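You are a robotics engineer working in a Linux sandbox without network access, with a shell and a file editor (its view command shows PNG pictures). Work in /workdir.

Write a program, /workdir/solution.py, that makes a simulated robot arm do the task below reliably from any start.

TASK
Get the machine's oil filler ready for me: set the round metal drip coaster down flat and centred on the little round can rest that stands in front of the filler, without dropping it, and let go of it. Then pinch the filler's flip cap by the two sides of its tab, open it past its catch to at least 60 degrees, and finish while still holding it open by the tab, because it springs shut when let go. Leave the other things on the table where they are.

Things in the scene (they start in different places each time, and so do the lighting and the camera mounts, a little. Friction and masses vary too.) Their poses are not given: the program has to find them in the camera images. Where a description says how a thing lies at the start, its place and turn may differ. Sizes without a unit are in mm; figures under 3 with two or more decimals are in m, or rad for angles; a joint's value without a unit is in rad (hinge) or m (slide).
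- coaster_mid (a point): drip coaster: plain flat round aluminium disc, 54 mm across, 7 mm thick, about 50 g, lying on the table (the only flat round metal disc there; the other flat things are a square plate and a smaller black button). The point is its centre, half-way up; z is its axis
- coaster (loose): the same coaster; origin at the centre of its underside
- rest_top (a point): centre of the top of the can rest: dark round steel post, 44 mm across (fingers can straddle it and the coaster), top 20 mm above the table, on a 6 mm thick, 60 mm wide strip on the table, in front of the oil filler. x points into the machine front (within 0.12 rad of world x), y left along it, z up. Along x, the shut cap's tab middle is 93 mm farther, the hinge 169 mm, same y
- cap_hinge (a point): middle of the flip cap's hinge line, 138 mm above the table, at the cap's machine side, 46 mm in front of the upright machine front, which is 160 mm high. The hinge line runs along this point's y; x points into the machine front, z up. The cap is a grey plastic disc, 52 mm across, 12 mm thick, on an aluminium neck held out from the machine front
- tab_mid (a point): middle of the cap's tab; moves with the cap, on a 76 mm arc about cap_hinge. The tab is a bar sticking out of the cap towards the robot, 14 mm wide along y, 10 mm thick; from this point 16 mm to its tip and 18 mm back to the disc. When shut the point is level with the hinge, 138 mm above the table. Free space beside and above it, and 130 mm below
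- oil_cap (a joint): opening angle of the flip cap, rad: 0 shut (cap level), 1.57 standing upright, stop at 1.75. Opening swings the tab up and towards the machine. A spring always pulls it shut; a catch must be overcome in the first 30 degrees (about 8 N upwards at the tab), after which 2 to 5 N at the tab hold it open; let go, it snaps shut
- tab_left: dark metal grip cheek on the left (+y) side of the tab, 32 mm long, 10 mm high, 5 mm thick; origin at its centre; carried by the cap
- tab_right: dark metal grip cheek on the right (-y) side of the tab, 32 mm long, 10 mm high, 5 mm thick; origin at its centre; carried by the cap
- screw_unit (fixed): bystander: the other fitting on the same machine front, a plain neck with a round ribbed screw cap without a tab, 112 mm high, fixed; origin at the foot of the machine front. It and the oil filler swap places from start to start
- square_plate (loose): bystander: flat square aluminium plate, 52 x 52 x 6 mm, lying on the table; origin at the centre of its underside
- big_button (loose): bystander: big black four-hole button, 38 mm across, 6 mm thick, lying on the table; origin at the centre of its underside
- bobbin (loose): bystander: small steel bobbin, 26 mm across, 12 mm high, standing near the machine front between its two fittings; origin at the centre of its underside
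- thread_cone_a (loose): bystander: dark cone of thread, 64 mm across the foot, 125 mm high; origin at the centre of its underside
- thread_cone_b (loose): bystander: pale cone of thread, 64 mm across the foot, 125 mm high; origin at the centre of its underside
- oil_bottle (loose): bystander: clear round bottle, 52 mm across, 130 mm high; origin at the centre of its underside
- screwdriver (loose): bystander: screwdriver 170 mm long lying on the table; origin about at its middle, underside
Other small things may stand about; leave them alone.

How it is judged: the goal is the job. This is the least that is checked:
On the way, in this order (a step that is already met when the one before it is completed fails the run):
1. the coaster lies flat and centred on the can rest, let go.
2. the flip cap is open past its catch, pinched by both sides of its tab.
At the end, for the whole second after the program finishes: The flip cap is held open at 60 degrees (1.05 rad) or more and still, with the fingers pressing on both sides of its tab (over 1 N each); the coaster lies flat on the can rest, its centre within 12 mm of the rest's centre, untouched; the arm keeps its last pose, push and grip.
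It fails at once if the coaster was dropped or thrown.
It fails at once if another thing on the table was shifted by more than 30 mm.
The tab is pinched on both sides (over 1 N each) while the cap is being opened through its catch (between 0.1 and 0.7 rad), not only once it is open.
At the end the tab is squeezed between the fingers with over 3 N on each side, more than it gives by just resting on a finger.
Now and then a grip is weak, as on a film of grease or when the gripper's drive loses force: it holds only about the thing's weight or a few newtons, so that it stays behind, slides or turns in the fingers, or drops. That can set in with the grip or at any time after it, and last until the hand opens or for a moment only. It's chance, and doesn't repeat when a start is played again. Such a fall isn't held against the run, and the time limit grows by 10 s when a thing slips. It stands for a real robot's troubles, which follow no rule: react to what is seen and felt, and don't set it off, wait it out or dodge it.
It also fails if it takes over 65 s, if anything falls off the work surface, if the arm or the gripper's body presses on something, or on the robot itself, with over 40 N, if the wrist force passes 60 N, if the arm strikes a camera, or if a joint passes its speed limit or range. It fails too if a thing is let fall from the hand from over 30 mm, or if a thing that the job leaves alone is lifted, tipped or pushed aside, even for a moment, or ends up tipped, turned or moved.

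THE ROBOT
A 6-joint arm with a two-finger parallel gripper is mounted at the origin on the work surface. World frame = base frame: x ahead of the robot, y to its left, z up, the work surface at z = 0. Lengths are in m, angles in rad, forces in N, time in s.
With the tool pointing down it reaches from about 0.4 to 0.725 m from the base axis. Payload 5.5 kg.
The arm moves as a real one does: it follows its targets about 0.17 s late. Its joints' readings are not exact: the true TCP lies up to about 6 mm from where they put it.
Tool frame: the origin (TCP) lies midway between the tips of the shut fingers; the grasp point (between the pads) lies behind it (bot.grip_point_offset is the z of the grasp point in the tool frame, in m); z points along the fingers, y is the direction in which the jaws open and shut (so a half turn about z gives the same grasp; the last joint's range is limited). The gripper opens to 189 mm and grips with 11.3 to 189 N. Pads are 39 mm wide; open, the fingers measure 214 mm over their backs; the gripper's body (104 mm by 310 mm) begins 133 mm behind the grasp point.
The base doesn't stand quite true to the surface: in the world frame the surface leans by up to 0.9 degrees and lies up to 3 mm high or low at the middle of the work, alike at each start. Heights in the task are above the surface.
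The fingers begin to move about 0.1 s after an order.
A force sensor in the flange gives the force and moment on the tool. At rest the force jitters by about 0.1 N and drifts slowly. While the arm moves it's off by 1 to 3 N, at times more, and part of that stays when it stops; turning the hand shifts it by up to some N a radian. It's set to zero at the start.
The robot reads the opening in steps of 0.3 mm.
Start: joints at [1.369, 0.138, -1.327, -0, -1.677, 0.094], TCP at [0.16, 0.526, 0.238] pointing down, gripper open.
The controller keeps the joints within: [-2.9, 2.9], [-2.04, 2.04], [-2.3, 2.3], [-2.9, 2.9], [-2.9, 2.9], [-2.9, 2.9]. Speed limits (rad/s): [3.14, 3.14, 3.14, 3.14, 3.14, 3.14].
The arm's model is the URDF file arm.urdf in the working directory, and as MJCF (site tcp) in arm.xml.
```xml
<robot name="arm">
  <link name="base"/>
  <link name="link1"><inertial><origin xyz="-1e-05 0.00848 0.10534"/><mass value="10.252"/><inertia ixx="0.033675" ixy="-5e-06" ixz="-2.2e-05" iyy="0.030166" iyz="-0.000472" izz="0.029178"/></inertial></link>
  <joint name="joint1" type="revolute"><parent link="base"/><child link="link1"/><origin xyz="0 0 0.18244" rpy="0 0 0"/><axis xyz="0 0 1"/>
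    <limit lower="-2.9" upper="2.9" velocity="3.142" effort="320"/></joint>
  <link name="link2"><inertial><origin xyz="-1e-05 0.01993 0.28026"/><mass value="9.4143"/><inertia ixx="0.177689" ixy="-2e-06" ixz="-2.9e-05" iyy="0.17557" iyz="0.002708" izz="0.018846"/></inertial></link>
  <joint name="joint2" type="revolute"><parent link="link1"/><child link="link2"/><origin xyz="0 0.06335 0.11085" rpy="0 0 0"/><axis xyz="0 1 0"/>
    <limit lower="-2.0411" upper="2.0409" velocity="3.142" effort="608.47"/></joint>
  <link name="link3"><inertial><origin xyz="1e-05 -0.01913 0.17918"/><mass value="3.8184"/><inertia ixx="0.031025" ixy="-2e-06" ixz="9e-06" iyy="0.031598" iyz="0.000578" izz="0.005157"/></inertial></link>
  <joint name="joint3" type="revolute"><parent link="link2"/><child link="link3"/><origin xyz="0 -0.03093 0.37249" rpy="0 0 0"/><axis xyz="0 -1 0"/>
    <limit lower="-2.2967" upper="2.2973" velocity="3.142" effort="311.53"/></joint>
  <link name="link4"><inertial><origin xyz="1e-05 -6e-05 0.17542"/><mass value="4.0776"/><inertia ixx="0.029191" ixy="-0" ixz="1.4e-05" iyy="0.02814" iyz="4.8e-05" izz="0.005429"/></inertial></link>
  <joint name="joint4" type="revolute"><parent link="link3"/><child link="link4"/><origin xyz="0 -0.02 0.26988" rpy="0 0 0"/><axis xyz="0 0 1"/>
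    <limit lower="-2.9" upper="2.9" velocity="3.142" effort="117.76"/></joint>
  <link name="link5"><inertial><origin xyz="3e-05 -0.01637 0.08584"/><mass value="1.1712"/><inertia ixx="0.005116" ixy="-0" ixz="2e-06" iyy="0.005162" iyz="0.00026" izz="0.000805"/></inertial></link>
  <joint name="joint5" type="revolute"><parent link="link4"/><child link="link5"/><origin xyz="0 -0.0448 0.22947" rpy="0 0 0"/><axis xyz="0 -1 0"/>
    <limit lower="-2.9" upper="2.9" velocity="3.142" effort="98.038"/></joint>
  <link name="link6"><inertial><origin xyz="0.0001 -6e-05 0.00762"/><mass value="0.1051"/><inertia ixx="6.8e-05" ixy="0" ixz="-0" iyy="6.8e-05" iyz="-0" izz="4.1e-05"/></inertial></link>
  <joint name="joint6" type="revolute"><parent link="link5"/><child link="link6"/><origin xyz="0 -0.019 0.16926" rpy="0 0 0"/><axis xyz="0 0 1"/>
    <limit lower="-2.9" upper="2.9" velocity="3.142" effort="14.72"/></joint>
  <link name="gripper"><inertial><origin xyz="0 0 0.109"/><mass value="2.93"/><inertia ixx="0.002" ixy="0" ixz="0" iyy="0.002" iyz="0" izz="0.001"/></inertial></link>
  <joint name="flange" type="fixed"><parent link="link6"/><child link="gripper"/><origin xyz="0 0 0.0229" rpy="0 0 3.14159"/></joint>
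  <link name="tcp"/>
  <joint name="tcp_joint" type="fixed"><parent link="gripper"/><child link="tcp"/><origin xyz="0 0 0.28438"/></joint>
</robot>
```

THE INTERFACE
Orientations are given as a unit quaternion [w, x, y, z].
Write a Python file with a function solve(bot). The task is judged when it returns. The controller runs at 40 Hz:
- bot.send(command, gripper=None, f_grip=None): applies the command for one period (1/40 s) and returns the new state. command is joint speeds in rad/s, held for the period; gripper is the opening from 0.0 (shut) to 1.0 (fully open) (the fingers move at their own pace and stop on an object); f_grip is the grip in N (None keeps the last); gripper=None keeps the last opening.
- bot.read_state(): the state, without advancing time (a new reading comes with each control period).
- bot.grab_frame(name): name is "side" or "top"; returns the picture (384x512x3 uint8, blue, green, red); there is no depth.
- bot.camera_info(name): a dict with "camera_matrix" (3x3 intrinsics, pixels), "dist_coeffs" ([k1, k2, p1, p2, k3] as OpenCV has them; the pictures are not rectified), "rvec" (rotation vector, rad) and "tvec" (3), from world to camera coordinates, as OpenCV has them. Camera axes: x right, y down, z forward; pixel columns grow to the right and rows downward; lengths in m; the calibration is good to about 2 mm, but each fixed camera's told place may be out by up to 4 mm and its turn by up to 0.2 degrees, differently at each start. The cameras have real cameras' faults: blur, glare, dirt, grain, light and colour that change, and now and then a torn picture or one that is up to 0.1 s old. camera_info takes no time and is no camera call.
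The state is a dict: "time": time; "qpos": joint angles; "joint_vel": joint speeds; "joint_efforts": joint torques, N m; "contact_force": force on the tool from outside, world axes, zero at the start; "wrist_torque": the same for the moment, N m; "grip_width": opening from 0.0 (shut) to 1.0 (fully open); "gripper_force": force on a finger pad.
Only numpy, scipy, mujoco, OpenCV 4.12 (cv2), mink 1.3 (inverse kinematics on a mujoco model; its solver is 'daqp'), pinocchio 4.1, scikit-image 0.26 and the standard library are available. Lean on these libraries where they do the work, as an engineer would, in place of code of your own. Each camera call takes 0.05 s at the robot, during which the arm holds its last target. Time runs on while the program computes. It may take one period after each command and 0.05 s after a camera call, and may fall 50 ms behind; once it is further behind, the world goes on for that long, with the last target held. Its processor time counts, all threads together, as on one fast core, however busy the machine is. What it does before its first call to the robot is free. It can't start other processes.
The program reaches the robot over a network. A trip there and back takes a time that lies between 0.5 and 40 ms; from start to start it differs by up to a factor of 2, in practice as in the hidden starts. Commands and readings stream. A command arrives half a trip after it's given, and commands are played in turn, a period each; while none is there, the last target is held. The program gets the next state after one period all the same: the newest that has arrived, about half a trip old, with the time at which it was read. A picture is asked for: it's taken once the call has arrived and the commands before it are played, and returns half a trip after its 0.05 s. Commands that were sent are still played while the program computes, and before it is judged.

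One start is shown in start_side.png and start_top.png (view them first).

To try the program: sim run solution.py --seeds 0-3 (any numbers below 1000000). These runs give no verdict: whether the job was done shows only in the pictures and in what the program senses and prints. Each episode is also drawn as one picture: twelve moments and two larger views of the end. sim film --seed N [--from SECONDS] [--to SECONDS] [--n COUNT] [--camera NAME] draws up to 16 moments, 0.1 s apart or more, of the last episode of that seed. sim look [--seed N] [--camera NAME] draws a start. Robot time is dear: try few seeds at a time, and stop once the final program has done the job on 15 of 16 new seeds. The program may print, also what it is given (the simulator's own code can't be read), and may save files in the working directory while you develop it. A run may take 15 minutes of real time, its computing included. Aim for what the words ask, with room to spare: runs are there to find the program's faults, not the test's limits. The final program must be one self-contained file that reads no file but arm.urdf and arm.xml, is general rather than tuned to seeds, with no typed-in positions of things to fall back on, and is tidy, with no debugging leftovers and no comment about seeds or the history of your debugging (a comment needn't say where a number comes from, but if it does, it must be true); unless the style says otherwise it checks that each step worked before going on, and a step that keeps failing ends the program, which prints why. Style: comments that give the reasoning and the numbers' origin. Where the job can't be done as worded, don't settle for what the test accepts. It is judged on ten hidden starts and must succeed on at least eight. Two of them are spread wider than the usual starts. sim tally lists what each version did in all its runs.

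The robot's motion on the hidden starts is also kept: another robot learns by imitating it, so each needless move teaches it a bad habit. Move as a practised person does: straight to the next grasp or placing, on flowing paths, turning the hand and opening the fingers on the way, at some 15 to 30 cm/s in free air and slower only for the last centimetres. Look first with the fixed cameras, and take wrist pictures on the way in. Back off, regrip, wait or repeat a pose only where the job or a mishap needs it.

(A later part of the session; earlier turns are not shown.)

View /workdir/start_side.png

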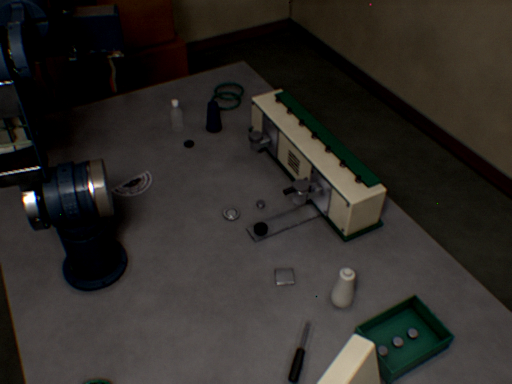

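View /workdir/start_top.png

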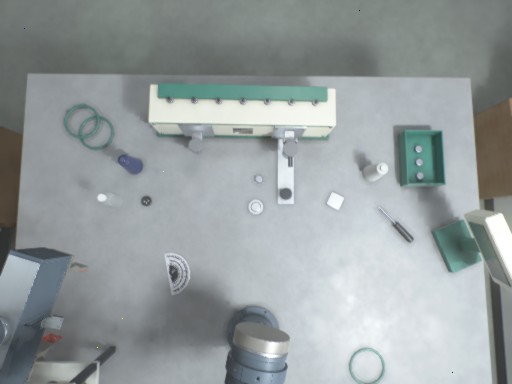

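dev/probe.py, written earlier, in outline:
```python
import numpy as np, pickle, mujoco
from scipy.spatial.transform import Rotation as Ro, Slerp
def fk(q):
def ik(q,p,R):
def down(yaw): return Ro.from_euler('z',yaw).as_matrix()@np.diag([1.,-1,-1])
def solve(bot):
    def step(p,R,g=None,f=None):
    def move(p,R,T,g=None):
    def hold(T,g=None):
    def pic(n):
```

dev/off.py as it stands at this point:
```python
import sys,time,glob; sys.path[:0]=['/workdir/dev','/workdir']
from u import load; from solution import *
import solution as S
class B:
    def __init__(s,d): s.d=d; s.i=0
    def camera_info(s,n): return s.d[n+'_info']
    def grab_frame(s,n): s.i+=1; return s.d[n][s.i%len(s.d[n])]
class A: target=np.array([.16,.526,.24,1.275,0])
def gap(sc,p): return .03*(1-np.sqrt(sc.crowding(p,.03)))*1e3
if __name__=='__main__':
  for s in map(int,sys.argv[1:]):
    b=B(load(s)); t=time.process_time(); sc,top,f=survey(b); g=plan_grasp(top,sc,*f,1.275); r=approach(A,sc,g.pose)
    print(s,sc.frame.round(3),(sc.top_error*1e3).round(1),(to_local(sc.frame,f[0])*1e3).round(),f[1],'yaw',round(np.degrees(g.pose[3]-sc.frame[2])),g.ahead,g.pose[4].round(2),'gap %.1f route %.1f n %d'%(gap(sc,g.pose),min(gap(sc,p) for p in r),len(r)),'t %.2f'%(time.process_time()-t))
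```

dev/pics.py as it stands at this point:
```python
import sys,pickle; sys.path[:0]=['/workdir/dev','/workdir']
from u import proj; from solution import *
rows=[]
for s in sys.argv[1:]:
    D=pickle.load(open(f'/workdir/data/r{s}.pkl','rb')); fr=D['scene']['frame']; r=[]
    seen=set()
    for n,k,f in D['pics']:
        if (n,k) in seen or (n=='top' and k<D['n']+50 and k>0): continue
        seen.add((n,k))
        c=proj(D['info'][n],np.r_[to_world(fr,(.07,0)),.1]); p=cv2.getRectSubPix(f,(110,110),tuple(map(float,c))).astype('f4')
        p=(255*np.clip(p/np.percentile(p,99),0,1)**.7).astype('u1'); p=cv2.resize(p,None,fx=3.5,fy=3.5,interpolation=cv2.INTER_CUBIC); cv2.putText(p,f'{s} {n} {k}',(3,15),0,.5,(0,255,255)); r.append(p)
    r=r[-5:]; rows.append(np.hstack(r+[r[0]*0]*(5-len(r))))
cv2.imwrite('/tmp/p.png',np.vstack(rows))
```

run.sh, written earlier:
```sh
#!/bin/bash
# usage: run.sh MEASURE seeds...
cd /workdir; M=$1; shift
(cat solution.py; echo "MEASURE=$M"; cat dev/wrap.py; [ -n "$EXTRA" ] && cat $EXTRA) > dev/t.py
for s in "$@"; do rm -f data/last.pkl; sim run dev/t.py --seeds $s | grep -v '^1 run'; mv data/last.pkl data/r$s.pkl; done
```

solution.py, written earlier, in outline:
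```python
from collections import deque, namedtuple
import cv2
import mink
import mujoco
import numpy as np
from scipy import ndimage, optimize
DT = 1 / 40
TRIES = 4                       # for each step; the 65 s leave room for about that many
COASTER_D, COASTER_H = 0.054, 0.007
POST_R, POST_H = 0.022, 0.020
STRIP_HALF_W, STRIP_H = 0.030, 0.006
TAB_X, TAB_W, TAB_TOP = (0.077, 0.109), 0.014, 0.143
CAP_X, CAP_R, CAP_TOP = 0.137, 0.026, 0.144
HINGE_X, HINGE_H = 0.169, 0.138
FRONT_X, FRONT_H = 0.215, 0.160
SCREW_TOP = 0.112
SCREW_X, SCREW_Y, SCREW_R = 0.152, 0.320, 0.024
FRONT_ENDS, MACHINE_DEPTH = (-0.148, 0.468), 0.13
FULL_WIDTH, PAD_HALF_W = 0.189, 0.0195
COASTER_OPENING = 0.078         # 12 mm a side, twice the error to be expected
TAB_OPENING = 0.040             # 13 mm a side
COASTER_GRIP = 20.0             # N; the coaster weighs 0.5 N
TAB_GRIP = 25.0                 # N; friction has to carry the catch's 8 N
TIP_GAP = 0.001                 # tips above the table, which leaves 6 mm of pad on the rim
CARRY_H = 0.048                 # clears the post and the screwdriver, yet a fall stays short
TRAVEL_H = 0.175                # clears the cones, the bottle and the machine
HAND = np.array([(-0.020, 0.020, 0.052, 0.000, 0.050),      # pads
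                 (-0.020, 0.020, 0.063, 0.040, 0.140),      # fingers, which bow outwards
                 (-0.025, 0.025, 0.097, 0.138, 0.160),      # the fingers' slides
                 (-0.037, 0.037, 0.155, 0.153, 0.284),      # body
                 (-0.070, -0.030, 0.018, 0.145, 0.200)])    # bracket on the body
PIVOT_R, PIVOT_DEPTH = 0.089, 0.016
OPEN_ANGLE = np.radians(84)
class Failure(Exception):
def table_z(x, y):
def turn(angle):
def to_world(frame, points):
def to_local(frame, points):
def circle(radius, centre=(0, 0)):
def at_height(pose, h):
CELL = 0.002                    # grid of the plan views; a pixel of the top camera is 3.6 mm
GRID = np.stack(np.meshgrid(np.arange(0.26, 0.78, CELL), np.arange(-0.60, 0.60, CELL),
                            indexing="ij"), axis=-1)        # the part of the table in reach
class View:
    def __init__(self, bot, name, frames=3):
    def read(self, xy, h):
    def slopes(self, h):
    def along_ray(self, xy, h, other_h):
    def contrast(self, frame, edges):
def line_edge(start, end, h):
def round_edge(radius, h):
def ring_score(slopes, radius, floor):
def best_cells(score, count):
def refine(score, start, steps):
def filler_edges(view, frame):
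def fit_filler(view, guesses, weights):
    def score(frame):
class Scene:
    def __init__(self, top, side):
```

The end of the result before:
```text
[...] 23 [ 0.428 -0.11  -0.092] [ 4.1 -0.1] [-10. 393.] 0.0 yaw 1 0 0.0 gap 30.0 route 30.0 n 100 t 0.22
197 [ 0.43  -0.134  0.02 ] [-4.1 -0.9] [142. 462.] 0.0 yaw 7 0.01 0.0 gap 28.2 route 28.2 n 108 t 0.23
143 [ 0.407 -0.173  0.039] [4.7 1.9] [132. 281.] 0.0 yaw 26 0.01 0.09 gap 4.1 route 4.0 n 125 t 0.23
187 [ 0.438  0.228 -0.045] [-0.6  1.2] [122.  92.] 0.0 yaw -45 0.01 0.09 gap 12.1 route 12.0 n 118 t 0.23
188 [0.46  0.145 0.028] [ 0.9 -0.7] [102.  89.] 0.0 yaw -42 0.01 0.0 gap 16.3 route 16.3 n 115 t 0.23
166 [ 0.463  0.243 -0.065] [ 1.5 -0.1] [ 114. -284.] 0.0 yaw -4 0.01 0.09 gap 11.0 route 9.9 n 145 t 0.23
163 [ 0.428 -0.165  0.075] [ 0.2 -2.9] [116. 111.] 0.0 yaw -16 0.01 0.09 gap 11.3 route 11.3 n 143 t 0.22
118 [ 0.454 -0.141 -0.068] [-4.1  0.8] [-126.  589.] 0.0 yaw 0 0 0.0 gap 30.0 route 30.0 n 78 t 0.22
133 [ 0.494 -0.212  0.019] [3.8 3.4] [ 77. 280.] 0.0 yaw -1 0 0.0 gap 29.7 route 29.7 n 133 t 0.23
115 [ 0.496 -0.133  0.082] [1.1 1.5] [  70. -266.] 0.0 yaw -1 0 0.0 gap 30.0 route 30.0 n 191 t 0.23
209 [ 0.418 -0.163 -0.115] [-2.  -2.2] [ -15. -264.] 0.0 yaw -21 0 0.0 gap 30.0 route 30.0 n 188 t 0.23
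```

```bash
cd /workdir; cat > dev/sum.py <<'E'
import sys,pickle; sys.path[:0]=['/workdir/dev','/workdir']
from probe import fk; from solution import *; from off import B
np.set_printoptions(precision=1,suppress=True,linewidth=200)
for s in sys.argv[1:]:
    D=pickle.load(open(f'/workdir/data/r{s}.pkl','rb')); L=D['log']; S=D['scene']; fr=S['frame']; n=D['n'] or len(L)
    P=np.array([fk(l['qpos'])[0] for l in L]); P[:,2]-=table_z(P[:,0],P[:,1]); P[:,:2]=to_local(fr,P[:,:2]); P*=1e3
    F=np.array([l['contact_force'] for l in L]); F[:,:2]=F[:,:2]@turn(fr[2]); N=np.linalg.norm(F,axis=1)
    ph=lambda name:[i for i in range(n) if name in L[i]['fn']]
    pk={k[:5]:round(N[ph(k)].max()) for k in ['grip_coaster','carry_coaster','reach_tab','pinch_tab','swing_cap'] if ph(k)}
    o=f'{s:>4} T {L[n-1]["time"]:.1f} {pk}'
    if ph('pinch_tab'):
        i=ph('pinch_tab'); o+=f' pinch {len(i)} y {P[i[-1],1]:.1f} Fy {F[i[-1],1]:.0f}'
        e=L[min(n+39,len(L)-1)]; o+=f' end {P[n-1]} F {F[n-1]} w {e["grip_width"]*189:.1f} g {e["gripper_force"]:.0f}'
    last=[f for c,k,f in D['pics'] if c=='top' and k>n+50]
    if last:
        top=View(B(dict(top_info=D['info']['top'],top=last)),'top'); rings=[round_edge(r,.027) for r in (.027,.0195,.014)]
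        f=lambda xy: top.contrast(np.r_[xy,0],rings)@(-.5,1,-1); k=np.arange(-.012,.013,.002)
        c=refine(f,max((S['from_top'][:2]+(a,b) for a in k for b in k),key=f),.001); o+=f' coaster {to_local(S["from_top"],c)*1e3}'
    print(o,'toperr',S['top_error']*1e3)
E
dev/run.sh 1 143 187 19 21; python dev/sum.py 12 143 187 19 21; python dev/pics.py 143 187 19 21
```

View /tmp/p.png

```text
seed 143: stopped at 6.37 s: the force at the wrist passed 60 N (6.37 s, 0.08 s of it while the program computed)
  peaks (forces smoothed over 0.04 s; joint_speed as a share of its limit): {'wrist_N': 61.59, 'joint_speed': 0.2}
seed 143 drawn, picture: /workdir/pics/film_42_143.png
seed 187: stopped at 20.33 s: the program stopped with an error, or used up its computing time (20.33 s, 0.17 s of it while the program computed)
  peaks (forces smoothed over 0.04 s; joint_speed as a share of its limit): {'wrist_N': 53.77, 'joint_speed': 0.5}
  printed:
    Traceback (most recent call last):
      File "/workdir/dev/t.py", line 722, in solve
        arm.open_to(.05); t=arm.target
        ^^^^^^^^^^^
    AttributeError: 'Arm' object has no attribute 'open_to'
    The coaster slipped and stayed behind; gripping it again.
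    The coaster is not in the hand; looking for it.
    The coaster is on the rest and the cap is held open.
seed 187 drawn, picture: /workdir/pics/film_43_187.png
seed 19: stopped at 16.70 s: the program stopped with an error, or used up its computing time (16.7 s, 0.14 s of it while the program computed)
  peaks (forces smoothed over 0.04 s; joint_speed as a share of its limit): {'wrist_N': 26.38, 'joint_speed': 0.59}
  printed:
    Traceback (most recent call last):
      File "/workdir/dev/t.py", line 722, in solve
        arm.open_to(.05); t=arm.target
        ^^^^^^^^^^^
    AttributeError: 'Arm' object has no attribute 'open_to'
    The coaster slipped and stayed behind; gripping it again.
    The coaster is on the rest and the cap is held open.
seed 19 drawn, picture: /workdir/pics/film_44_19.png
seed 21: stopped at 12.17 s: the program stopped with an error, or used up its computing time (12.17 s, 0.14 s of it while the program computed)
  peaks (forces smoothed over 0.04 s; joint_speed as a share of its limit): {'wrist_N': 23.44, 'joint_speed': 0.2}
  printed:
    Traceback (most recent call last):
      File "/workdir/dev/t.py", line 722, in solve
        arm.open_to(.05); t=arm.target
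        ^^^^^^^^^^^
    AttributeError: 'Arm' object has no attribute 'open_to'
    The coaster is on the rest and the cap is held open.
seed 21 drawn, picture: /workdir/pics/film_45_21.png
mv: cannot stat 'data/last.pkl': No such file or directory
Traceback (most recent call last):
  File "/workdir/dev/sum.py", line 18, in <module>
    c=refine(f,max((S['from_top'][:2]+(a,b) for a in k for b in k),key=f),.001); o+=f' coaster {to_local(S["from_top"],c)*1e3}'
               ~~~^^^^^^^^^^^^^^^^^^^^^^^^^^^^^^^^^^^^^^^^^^^^^^^^^^^^^^^
  File "/workdir/dev/sum.py", line 18, in <genexpr>
    c=refine(f,max((S['from_top'][:2]+(a,b) for a in k for b in k),key=f),.001); o+=f' coaster {to_local(S["from_top"],c)*1e3}'
                    ~^^^^^^^^^^^^
KeyError: 'from_top'
Traceback (most recent call last):
  File "/workdir/dev/pics.py", line 5, in <module>
    D=pickle.load(open(f'/workdir/data/r{s}.pkl','rb')); fr=D['scene']['frame']; r=[]
                  ~~~~^^^^^^^^^^^^^^^^^^^^^^^^^^^^^^^^
FileNotFoundError: [Errno 2] No such file or directory: '/workdir/data/r143.pkl'
```

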